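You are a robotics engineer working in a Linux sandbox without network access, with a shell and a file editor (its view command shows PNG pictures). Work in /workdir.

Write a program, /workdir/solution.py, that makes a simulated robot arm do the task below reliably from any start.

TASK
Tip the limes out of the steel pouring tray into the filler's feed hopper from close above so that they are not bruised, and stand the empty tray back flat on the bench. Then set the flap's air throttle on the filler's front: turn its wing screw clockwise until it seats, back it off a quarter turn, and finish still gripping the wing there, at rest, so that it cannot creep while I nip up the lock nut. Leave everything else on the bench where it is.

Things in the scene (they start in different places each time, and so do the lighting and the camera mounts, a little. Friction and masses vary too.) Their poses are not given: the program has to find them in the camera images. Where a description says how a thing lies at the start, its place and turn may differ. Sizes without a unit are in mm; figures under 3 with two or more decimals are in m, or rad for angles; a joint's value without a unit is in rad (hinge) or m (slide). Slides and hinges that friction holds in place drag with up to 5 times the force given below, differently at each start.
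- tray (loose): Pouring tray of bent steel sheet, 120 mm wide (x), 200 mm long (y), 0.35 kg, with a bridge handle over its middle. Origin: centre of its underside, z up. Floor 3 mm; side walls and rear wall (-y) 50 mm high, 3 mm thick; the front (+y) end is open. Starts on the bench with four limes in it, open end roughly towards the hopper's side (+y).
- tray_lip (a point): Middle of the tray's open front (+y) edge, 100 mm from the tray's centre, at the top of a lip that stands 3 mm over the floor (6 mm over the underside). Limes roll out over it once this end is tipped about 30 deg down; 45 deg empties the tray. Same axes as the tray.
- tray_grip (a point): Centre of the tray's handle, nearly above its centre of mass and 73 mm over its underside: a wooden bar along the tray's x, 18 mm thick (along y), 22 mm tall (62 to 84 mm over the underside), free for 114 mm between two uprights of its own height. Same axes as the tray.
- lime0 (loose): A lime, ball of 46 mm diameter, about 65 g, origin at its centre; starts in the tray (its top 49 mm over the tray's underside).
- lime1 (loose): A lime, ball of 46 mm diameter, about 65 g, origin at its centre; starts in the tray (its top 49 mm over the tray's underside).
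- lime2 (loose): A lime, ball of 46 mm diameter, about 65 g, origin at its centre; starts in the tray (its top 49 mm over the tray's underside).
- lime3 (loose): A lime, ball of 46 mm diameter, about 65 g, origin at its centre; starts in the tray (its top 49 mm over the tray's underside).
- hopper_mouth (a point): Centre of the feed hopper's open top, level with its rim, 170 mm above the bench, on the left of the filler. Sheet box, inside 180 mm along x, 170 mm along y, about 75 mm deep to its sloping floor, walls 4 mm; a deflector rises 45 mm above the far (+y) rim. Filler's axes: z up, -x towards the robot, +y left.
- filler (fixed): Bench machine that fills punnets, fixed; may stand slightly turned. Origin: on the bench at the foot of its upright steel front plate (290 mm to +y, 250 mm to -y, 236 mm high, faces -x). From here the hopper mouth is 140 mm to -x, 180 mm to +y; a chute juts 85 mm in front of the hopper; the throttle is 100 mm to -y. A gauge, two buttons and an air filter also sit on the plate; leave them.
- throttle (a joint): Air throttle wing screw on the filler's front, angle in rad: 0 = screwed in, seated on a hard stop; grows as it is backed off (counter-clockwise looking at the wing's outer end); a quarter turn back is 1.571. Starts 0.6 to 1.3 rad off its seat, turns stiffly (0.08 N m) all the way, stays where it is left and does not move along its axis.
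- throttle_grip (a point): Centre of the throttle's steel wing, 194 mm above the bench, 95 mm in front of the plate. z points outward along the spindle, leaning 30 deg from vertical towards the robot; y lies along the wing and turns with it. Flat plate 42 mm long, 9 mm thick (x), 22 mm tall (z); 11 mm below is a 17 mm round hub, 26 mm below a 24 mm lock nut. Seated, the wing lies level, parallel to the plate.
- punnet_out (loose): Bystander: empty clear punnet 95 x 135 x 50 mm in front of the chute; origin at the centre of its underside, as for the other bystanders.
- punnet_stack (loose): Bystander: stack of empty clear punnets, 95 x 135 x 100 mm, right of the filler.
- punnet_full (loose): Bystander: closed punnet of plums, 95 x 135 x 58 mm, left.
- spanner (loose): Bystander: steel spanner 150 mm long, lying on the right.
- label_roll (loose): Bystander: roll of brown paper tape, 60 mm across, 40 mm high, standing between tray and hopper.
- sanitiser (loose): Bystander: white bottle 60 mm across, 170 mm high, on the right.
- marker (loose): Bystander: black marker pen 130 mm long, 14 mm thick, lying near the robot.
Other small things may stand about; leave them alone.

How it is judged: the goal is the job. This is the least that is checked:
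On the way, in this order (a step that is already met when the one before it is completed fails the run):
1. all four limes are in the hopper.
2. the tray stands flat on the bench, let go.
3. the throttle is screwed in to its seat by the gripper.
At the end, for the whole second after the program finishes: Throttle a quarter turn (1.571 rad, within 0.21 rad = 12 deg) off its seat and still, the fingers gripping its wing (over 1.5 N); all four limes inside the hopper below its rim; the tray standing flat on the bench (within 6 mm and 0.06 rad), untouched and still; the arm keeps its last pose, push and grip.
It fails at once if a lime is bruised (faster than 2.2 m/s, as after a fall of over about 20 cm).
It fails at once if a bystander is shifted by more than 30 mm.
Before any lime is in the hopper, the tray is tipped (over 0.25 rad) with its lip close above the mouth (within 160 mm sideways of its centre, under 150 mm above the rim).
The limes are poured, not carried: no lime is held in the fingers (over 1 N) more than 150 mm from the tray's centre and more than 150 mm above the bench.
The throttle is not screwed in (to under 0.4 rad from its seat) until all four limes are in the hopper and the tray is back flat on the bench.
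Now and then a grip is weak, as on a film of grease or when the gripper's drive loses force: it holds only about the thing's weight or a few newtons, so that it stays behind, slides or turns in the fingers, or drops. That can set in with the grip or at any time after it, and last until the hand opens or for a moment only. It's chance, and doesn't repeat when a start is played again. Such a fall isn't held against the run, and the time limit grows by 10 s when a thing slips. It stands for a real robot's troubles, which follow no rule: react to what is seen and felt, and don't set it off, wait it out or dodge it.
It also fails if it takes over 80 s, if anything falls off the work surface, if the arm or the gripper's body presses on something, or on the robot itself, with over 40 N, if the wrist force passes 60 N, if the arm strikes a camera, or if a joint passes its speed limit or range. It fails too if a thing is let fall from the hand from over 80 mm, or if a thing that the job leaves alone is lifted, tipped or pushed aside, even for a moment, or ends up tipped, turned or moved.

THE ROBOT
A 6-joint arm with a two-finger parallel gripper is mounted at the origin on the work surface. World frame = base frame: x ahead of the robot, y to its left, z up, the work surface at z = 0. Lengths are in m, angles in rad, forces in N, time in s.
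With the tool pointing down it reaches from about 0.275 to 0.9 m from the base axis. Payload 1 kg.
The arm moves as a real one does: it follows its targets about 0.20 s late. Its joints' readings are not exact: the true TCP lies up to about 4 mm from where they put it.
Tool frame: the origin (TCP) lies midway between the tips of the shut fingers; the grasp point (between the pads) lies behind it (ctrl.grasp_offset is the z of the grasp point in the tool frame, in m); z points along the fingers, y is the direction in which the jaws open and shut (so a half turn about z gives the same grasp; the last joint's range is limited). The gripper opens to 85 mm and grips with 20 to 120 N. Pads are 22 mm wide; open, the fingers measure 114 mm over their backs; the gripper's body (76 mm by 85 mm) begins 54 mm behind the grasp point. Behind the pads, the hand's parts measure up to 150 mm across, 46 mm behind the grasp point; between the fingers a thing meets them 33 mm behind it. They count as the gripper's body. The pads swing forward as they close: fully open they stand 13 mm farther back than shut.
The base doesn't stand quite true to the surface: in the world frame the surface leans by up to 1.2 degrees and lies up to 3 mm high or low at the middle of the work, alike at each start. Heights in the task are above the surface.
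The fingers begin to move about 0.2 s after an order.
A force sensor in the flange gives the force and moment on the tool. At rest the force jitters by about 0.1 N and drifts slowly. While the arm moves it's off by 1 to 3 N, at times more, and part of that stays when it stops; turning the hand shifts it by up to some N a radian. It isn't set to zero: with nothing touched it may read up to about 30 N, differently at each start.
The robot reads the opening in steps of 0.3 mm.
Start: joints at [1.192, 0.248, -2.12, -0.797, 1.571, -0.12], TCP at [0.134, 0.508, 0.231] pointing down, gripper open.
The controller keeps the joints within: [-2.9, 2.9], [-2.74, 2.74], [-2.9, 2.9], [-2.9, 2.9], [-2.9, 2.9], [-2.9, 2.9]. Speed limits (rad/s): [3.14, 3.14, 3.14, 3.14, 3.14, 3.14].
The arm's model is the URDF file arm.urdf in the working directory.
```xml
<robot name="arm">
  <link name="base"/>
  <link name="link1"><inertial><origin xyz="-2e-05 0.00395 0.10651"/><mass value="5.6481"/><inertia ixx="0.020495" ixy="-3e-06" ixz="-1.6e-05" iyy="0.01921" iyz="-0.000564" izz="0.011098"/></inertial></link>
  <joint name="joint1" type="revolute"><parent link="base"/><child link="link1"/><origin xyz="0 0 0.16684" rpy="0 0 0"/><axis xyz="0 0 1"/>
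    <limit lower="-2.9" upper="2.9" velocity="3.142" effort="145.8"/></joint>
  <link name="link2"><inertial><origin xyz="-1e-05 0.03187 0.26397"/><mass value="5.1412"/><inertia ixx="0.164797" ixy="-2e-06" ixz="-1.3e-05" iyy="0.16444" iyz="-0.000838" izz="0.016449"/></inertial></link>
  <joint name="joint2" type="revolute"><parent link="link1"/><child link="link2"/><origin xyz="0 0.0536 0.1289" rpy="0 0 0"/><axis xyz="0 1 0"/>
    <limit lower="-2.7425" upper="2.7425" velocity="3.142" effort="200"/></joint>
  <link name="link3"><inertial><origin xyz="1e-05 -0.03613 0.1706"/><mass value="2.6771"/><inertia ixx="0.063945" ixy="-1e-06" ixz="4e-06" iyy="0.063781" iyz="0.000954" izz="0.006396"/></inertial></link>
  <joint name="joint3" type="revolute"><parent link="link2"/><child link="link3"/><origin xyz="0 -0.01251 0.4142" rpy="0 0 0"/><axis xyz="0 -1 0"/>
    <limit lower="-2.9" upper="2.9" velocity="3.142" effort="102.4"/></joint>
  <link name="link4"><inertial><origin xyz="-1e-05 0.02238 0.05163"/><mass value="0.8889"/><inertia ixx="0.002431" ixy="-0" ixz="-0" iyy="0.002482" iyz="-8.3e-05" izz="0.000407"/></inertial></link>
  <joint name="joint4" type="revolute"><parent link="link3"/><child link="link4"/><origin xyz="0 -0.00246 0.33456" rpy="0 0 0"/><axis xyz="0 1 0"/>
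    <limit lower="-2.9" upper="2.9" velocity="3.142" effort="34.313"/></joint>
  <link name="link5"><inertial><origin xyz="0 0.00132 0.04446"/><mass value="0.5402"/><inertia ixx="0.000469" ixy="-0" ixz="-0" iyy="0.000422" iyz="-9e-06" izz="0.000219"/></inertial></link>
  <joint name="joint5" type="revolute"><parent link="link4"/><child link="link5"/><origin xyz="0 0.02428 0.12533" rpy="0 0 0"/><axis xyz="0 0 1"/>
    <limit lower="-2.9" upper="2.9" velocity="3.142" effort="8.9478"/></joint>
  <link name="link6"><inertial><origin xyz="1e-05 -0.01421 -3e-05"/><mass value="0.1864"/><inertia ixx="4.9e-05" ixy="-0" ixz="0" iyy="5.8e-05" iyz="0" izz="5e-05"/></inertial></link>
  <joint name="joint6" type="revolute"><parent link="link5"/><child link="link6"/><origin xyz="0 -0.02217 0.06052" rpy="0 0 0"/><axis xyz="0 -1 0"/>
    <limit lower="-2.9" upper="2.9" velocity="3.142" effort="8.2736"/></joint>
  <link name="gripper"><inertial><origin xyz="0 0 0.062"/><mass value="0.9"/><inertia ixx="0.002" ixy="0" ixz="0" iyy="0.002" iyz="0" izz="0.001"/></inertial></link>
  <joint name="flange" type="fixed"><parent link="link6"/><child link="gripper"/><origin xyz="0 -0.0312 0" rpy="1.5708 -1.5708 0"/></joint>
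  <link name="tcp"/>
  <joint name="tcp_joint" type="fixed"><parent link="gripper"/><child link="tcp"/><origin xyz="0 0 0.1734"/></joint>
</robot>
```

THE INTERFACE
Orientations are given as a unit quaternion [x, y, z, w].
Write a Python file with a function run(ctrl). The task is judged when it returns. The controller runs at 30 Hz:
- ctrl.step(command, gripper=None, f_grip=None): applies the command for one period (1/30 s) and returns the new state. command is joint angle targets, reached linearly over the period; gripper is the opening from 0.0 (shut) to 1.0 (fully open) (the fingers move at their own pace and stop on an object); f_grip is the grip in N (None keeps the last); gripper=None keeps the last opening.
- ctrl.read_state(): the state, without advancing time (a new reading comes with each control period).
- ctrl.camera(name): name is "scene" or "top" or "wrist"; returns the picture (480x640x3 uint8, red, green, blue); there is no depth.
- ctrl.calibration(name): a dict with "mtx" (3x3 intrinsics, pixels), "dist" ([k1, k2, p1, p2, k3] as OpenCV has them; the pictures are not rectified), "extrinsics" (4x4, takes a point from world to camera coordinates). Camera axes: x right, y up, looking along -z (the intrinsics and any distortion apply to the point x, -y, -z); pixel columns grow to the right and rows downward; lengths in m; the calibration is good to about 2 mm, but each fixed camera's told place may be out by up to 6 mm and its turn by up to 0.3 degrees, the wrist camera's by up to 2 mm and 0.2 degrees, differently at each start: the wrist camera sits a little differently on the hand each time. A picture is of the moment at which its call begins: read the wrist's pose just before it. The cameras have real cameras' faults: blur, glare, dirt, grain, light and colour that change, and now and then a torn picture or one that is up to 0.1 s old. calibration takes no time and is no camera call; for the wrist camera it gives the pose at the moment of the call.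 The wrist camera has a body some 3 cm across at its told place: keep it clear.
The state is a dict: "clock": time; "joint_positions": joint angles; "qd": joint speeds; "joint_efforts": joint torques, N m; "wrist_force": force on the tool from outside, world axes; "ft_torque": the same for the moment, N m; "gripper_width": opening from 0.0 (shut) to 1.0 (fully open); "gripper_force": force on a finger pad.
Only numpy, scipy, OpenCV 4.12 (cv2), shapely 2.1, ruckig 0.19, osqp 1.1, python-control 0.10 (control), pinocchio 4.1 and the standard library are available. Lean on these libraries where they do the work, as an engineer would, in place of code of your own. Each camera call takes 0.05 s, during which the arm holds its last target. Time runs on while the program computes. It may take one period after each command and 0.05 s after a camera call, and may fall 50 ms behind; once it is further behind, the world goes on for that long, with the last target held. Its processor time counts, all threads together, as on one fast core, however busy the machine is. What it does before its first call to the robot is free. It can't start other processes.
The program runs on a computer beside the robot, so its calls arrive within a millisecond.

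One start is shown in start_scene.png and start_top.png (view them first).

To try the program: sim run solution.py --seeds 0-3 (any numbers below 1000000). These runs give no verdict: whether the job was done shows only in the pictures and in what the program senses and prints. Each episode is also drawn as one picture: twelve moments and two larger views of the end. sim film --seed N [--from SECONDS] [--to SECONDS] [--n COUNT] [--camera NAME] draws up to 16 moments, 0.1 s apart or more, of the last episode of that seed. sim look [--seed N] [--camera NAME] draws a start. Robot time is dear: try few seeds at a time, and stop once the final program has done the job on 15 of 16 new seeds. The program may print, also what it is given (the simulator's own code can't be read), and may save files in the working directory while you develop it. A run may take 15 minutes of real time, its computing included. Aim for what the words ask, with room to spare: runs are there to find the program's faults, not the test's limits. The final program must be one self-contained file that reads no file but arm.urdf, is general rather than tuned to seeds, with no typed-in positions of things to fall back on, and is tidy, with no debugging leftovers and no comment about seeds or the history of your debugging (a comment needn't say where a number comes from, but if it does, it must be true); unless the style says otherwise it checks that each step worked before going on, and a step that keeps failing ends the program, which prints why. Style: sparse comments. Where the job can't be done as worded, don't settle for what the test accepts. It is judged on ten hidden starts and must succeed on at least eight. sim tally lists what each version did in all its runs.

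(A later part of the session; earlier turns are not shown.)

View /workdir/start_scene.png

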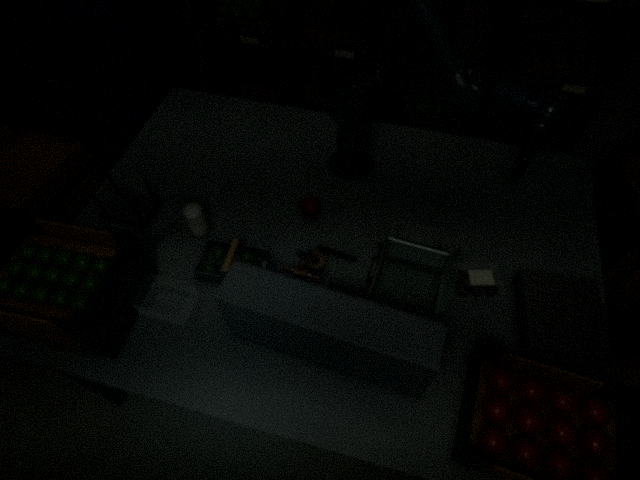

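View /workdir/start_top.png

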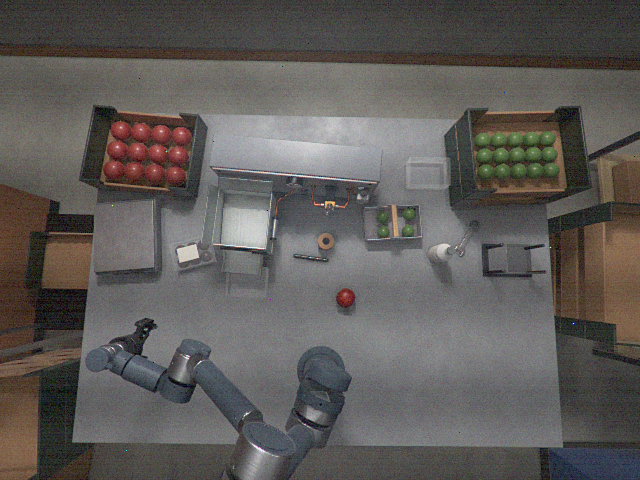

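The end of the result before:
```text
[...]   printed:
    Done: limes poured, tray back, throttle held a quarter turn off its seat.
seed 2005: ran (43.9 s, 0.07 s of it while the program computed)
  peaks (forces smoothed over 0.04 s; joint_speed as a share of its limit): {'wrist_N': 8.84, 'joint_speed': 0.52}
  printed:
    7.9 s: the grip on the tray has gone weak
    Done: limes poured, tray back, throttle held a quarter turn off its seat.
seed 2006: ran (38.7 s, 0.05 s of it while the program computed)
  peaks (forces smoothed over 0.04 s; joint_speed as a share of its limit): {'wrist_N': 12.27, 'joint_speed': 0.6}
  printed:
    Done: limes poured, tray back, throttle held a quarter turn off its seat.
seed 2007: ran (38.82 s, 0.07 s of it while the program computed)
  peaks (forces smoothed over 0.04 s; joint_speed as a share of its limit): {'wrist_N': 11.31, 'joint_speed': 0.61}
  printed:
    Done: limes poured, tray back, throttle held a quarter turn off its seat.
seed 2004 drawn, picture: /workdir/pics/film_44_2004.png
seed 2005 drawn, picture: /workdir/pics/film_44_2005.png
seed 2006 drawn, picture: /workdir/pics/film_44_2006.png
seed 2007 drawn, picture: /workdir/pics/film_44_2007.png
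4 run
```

```bash
cd /workdir; md5sum solution.py; sim run solution.py --seeds 2008-2011 | grep -v drawn; sim run solution.py --seeds 2012-2015 | grep -v drawn; sim film --seed 2000 --from 0 --to 38.8 --n 2 --camera top; python3 -c "
import cv2,glob; f=sorted(glob.glob('pics/part_*_2000.png')); print(f,cv2.imread(f[-1]).shape, cv2.imread(glob.glob('pics/film_*_2000.png')[0]).shape)"
```

```text
f9fc699cec717bdea1ce3c9c827e06fe  solution.py
seed 2008: ran (48.45 s)
  peaks (forces smoothed over 0.04 s; joint_speed as a share of its limit): {'wrist_N': 10.75, 'joint_speed': 0.54}
  printed:
    8.4 s: the tray slides in the fingers
    Done: limes poured, tray back, throttle held a quarter turn off its seat.
seed 2009: ran (38.11 s, 0.06 s of it while the program computed)
  peaks (forces smoothed over 0.04 s; joint_speed as a share of its limit): {'wrist_N': 12.65, 'joint_speed': 0.61}
  printed:
    Done: limes poured, tray back, throttle held a quarter turn off its seat.
seed 2010: ran (39.07 s, 0.05 s of it while the program computed)
  peaks (forces smoothed over 0.04 s; joint_speed as a share of its limit): {'wrist_N': 11.28, 'joint_speed': 0.59}
  printed:
    Done: limes poured, tray back, throttle held a quarter turn off its seat.
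seed 2011: ran (38.68 s, 0.06 s of it while the program computed)
  peaks (forces smoothed over 0.04 s; joint_speed as a share of its limit): {'wrist_N': 11.84, 'joint_speed': 0.49}
  printed:
    Done: limes poured, tray back, throttle held a quarter turn off its seat.
4 run
seed 2012: ran (37.95 s, 0.07 s of it while the program computed)
  peaks (forces smoothed over 0.04 s; joint_speed as a share of its limit): {'wrist_N': 15.22, 'joint_speed': 0.55}
  printed:
    Done: limes poured, tray back, throttle held a quarter turn off its seat.
seed 2013: ran (40.8 s, 0.05 s of it while the program computed)
  peaks (forces smoothed over 0.04 s; joint_speed as a share of its limit): {'wrist_N': 8.89, 'joint_speed': 0.59}
  printed:
    Done: limes poured, tray back, throttle held a quarter turn off its seat.
seed 2014: ran (37.67 s, 0.08 s of it while the program computed)
  peaks (forces smoothed over 0.04 s; joint_speed as a share of its limit): {'wrist_N': 13.2, 'joint_speed': 0.49}
  printed:
    Done: limes poured, tray back, throttle held a quarter turn off its seat.
seed 2015: ran (38.53 s, 0.08 s of it while the program computed)
  peaks (forces smoothed over 0.04 s; joint_speed as a share of its limit): {'wrist_N': 19.28, 'joint_speed': 0.49}
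  printed:
    Done: limes poured, tray back, throttle held a quarter turn off its seat.
4 run
picture: /workdir/pics/part_6_2000.png
['pics/part_6_2000.png'] (450, 1200, 3) (1125, 1200, 3)
```

```bash
cd /workdir; cat > v.py <<'E'
import cv2,glob,subprocess,numpy as np
tiles=[]
for s in range(2000,2016):
    end=cv2.imread(sorted(glob.glob(f'pics/film_*_{s}.png'))[-1])[675:]
    p=subprocess.run(f'sim film --seed {s} --from 0 --to 1 --n 2 --camera top',shell=True,capture_output=True,text=True).stdout.split()[-1]
    a=cv2.imread(p)[:450,:600]; b=end[:,600:]
    g=lambda i:cv2.cvtColor(i,cv2.COLOR_BGR2GRAY)
    cr=lambda i:cv2.resize(i[90:315,150:480],(495,338),interpolation=cv2.INTER_CUBIC)
    t=np.hstack([cr(np.dstack([g(b),g(b),g(a)])),cv2.resize(end[:,:600],(450,338))])
    tiles.append(cv2.putText(t,str(s),(5,25),0,.8,(0,255,255),2))
for k in range(2): cv2.imwrite(f'm{k}.png',np.vstack([np.hstack(tiles[8*k+2*i:8*k+2*i+2]) for i in range(4)]))
E
python3 v.py; sim film --seed 2003 --from 10.9 --to 13.9 --n 16 --camera wrist; sim film --seed 2008 --from 7.3 --to 8.5 --n 4 --camera wrist; sim tally | tail -15
```

View /workdir/m0.png

View /workdir/m1.png

```text
picture: /workdir/pics/part_23_2003.png
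picture: /workdir/pics/part_24_2008.png
versions 1-8: 13 runs
version 9, dev.py: 1 runs, on seeds 5; peak wrist force 8 N, highest fall 48 mm, largest shift of a thing to be left alone 0 mm
version 10, dev.py: 6 runs, on seeds 100-105; peak wrist force 17 N, highest fall 66 mm, largest shift of a thing to be left alone 0 mm
version 11, dev.py: 1 runs, on seeds 5; peak wrist force 54 N, highest fall 41 mm, largest shift of a thing to be left alone 0 mm
version 12, dev.py: 4 runs, on seeds 207,245,273,298; peak wrist force 12 N, highest fall 57 mm, largest shift of a thing to be left alone 0 mm
version 13, dev.py: 1 runs, on seeds 6; peak wrist force 13 N, highest fall 59 mm, largest shift of a thing to be left alone 0 mm
version 14, dev.py: 1 runs, on seeds 8; peak wrist force 18 N, highest fall 200 mm, largest shift of a thing to be left alone 1 mm
version 15, dev.py: 1 runs, on seeds 9; peak wrist force 64 N, highest fall 52 mm, largest shift of a thing to be left alone 0 mm
version 16, dev.py: 1 runs, on seeds 278; peak wrist force 62 N, highest fall 49 mm, largest shift of a thing to be left alone 0 mm
version 17, dev.py: 1 runs, on seeds 9; peak wrist force 12 N, highest fall 50 mm, largest shift of a thing to be left alone 0 mm
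version 18, dev.py: 1 runs, on seeds 278; peak wrist force 9 N, highest fall 39 mm, largest shift of a thing to be left alone 0 mm
version 19, solution.py: 4 runs, on seeds 1000-1003; peak wrist force 17 N, highest fall 61 mm, largest shift of a thing to be left alone 0 mm
version 20, solution.py as it stands: 17 runs, on seeds 1000,2000-2015; peak wrist force 19 N, highest fall 60 mm, largest shift of a thing to be left alone 0 mm
```

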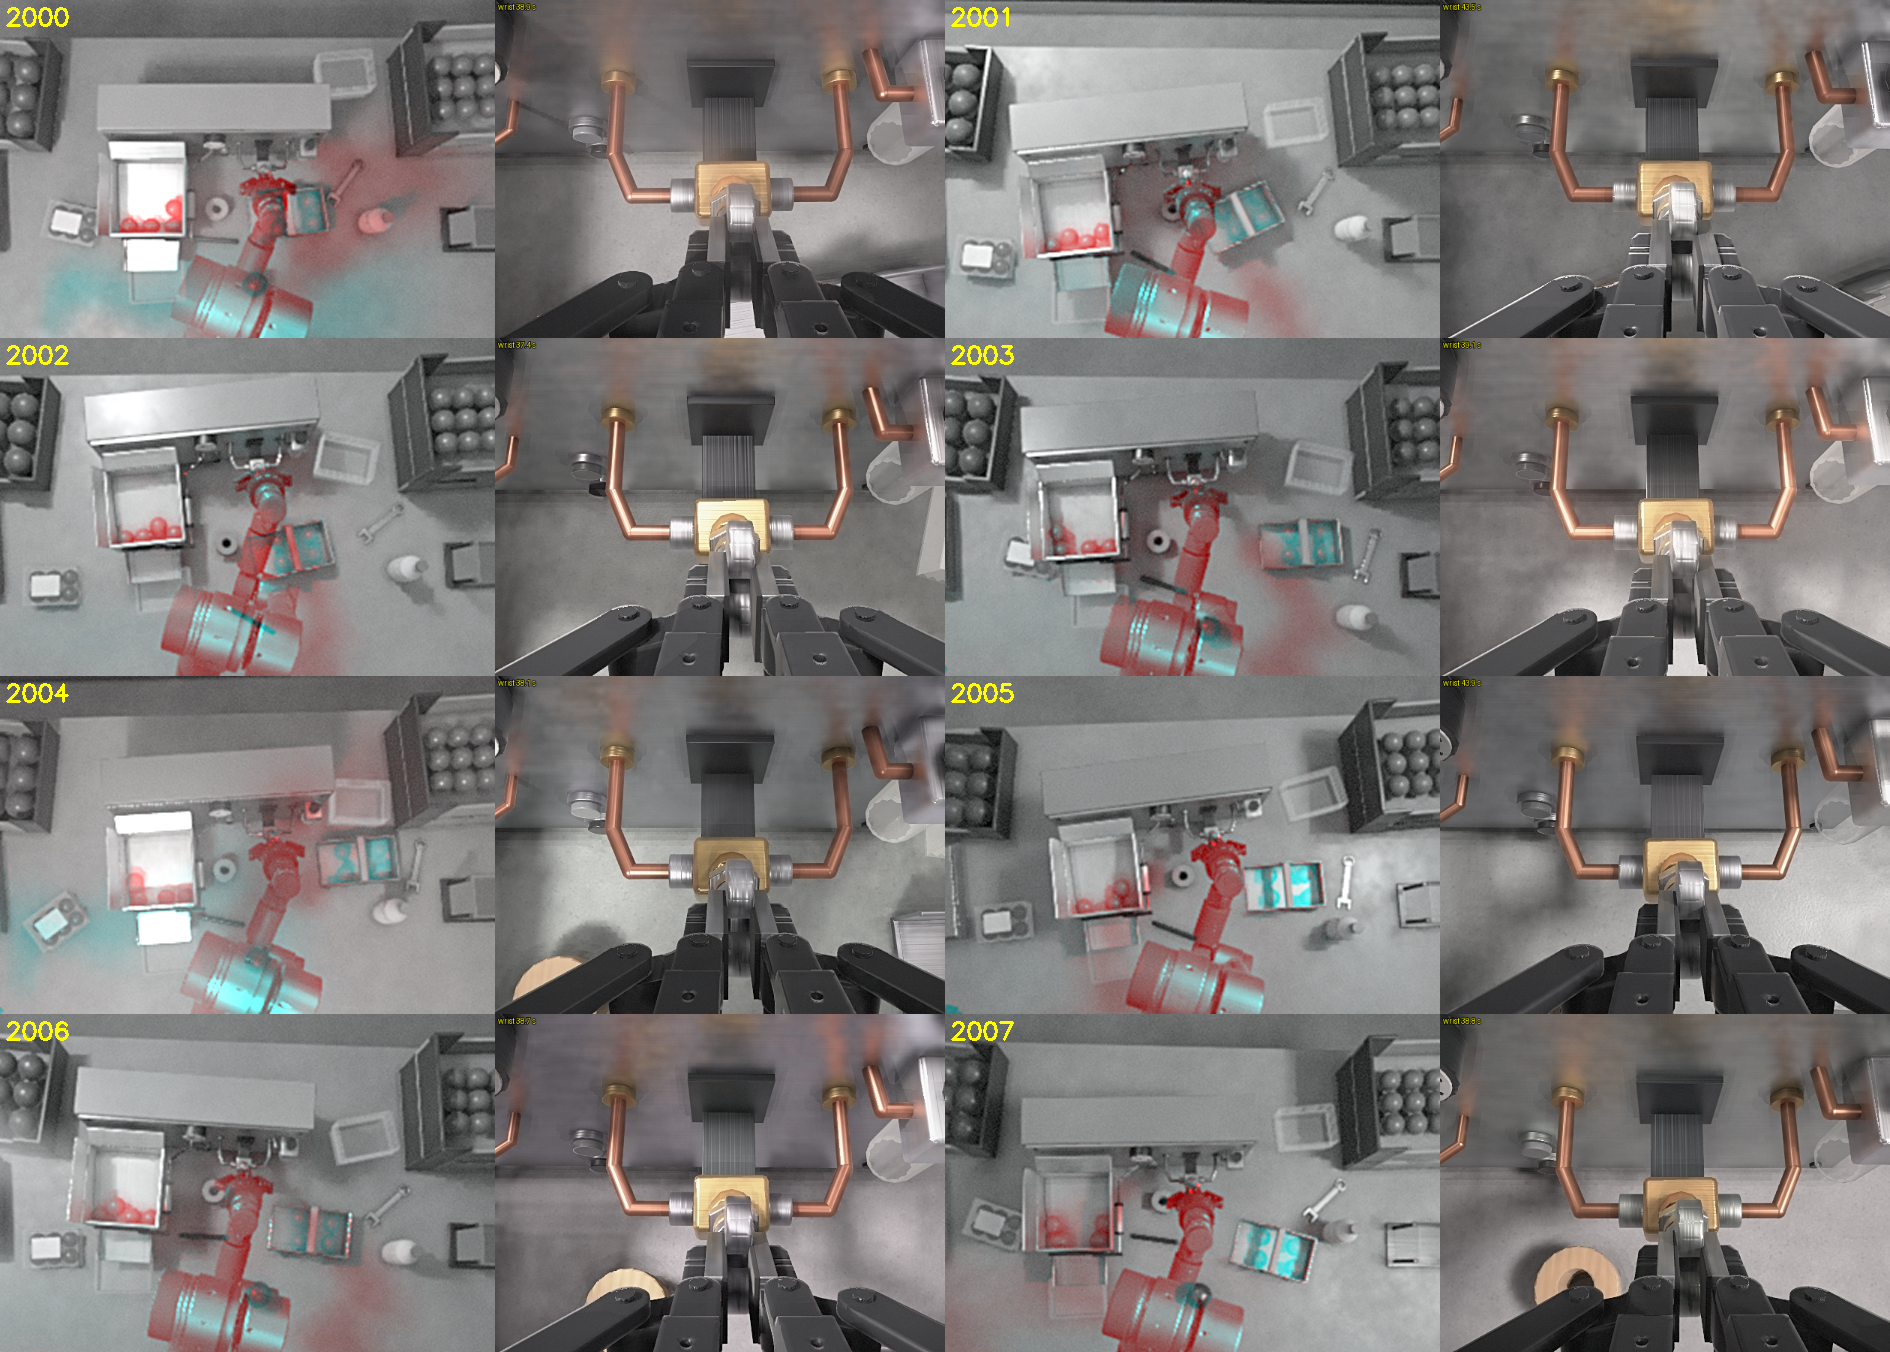

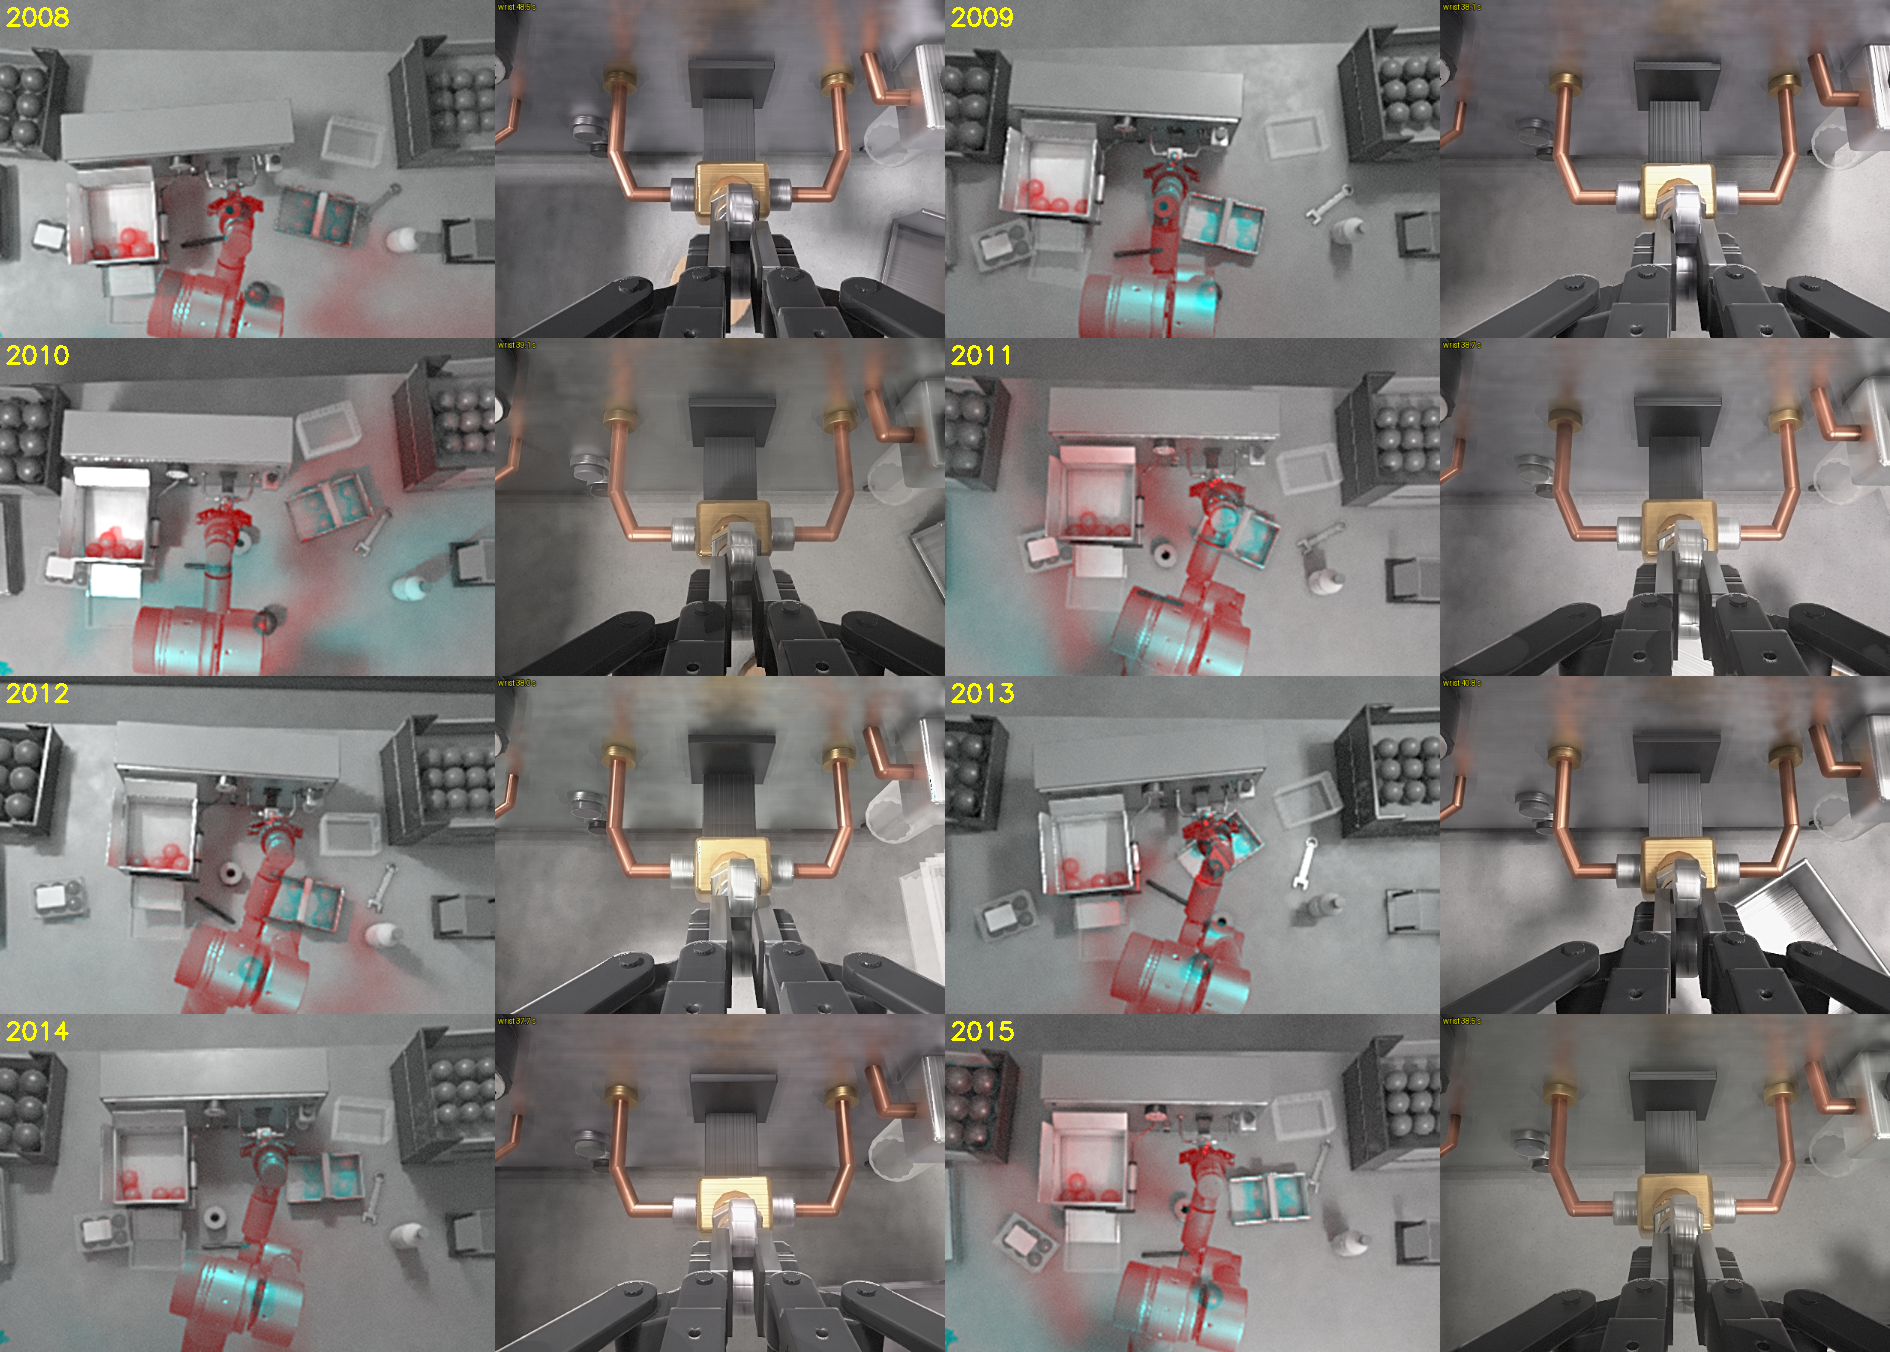

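View /workdir/pics/part_23_2003.png

View /workdir/pics/part_24_2008.png

```bash
cd /workdir; md5sum solution.py; grep -n "open(\|pickle\|note(\|trace(\|print(" solution.py; grep -n "#" solution.py | grep -v -- "-----"
```

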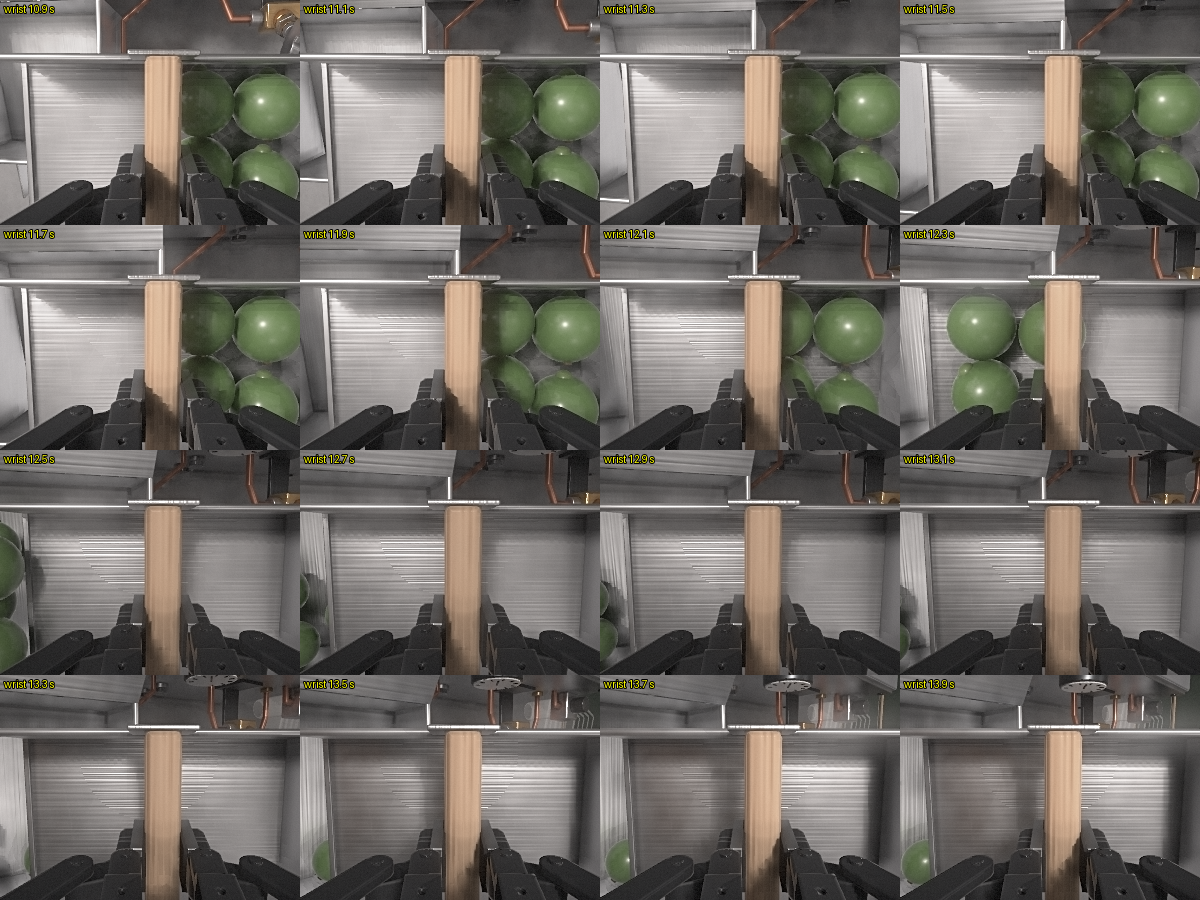

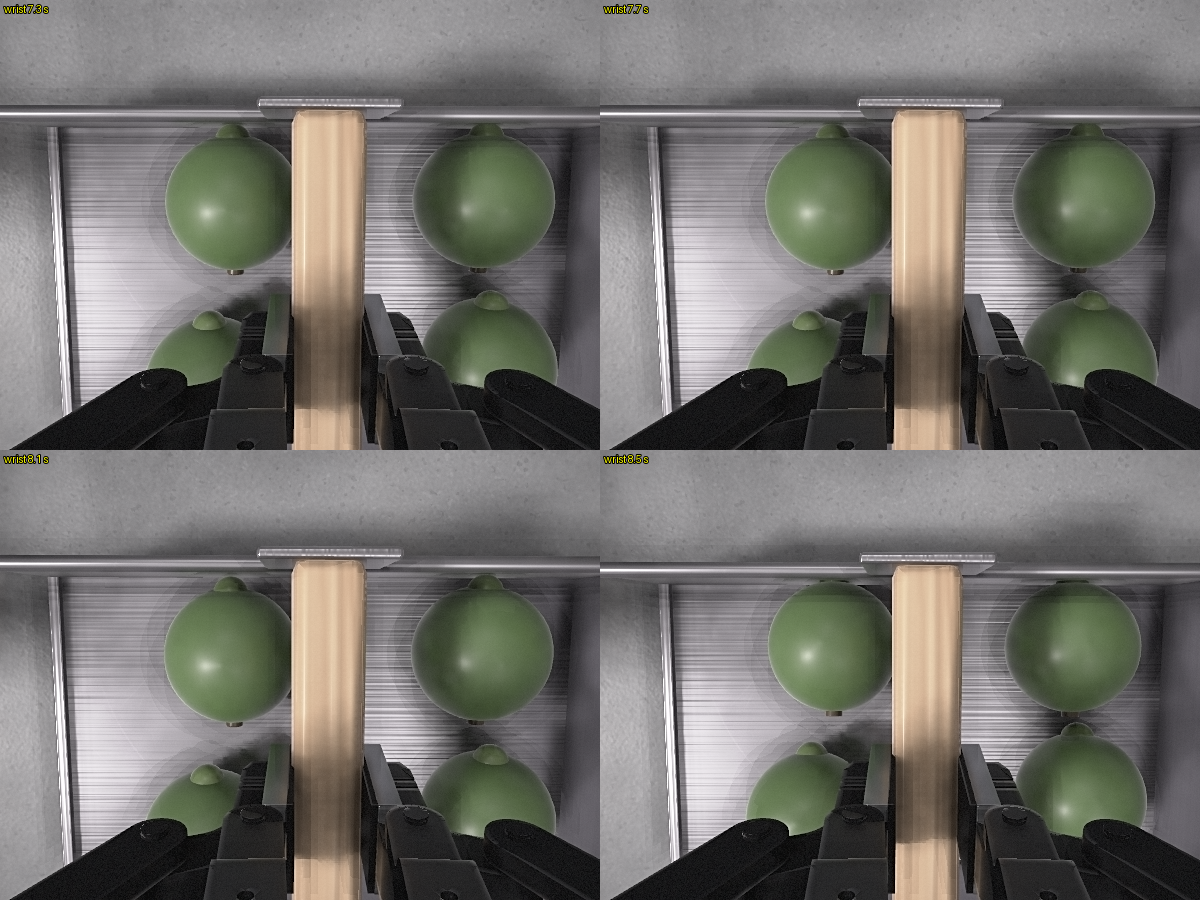

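```text
f9fc699cec717bdea1ce3c9c827e06fe  solution.py
322:        print(f"{self.state['clock']:.1f} s: {trouble}")
812:        print("Done: limes poured, tray back, throttle held a quarter turn off its seat.")
815:        print(f"Stopped: {trouble}")
60:# Tray frame
62:HANDLE_LENGTH = 0.113  # as it shows between the uprights
68:# Filler frame
77:# What juts out over the bench: reach in x, then extent in y and in z.
78:FITTINGS = ((-0.120, -0.122, -0.078, 0.160, 0.215),  # wing screw
79:            (-0.095, -0.135, -0.065, 0.142, 0.170),  # valve, front
80:            (-0.085, -0.135, -0.065, 0.123, 0.170),  # valve, underside
81:            (-0.073, -0.165, -0.035, 0.138, 0.155),  # pipes
82:            (-0.052, -0.235, -0.180, 0.084, 0.195),  # air filter
83:            (-0.040, -0.035, 0.090, 0.050, 0.230),  # gauge and buttons
84:            (0.000, -0.255, 0.290, -0.020, 0.240))  # plate
146:        # A faint chequer keeps the normalised correlation finite on blank ground.
421:NOSE_UP = turn("x", 0.14)  # keeps the limes against the rear wall
439:        self.hold = None  # the tool's pose in the tray's frame
440:        self.limes = 0  # in the tray
502:            # The fingertips stay high enough for limes to roll under them.
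589:        # The limes run out at a slight tilt; the steep tilt only clears out the last.
685:WIND_UP = 0.012  # how far the pads flex before the wing follows
694:        self.angle = None  # of the hand about the spindle, counted as the throttle's is
```

```bash
cd /workdir && md5sum solution.py && wc -l solution.py && python3 -m py_compile solution.py && grep -n -i -E "seed|debug|open\(|imwrite|np\.save" solution.py; sim tally | tail -40
```

```text
f9fc699cec717bdea1ce3c9c827e06fe  solution.py
815 solution.py
versions 1-8: 13 runs
version 9, dev.py: 1 runs, on seeds 5; peak wrist force 8 N, highest fall 48 mm, largest shift of a thing to be left alone 0 mm
version 10, dev.py: 6 runs, on seeds 100-105; peak wrist force 17 N, highest fall 66 mm, largest shift of a thing to be left alone 0 mm
version 11, dev.py: 1 runs, on seeds 5; peak wrist force 54 N, highest fall 41 mm, largest shift of a thing to be left alone 0 mm
version 12, dev.py: 4 runs, on seeds 207,245,273,298; peak wrist force 12 N, highest fall 57 mm, largest shift of a thing to be left alone 0 mm
version 13, dev.py: 1 runs, on seeds 6; peak wrist force 13 N, highest fall 59 mm, largest shift of a thing to be left alone 0 mm
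version 14, dev.py: 1 runs, on seeds 8; peak wrist force 18 N, highest fall 200 mm, largest shift of a thing to be left alone 1 mm
version 15, dev.py: 1 runs, on seeds 9; peak wrist force 64 N, highest fall 52 mm, largest shift of a thing to be left alone 0 mm
version 16, dev.py: 1 runs, on seeds 278; peak wrist force 62 N, highest fall 49 mm, largest shift of a thing to be left alone 0 mm
version 17, dev.py: 1 runs, on seeds 9; peak wrist force 12 N, highest fall 50 mm, largest shift of a thing to be left alone 0 mm
version 18, dev.py: 1 runs, on seeds 278; peak wrist force 9 N, highest fall 39 mm, largest shift of a thing to be left alone 0 mm
version 19, solution.py: 4 runs, on seeds 1000-1003; peak wrist force 17 N, highest fall 61 mm, largest shift of a thing to be left alone 0 mm
version 20, solution.py as it stands: 17 runs, on seeds 1000,2000-2015; peak wrist force 19 N, highest fall 60 mm, largest shift of a thing to be left alone 0 mm
```

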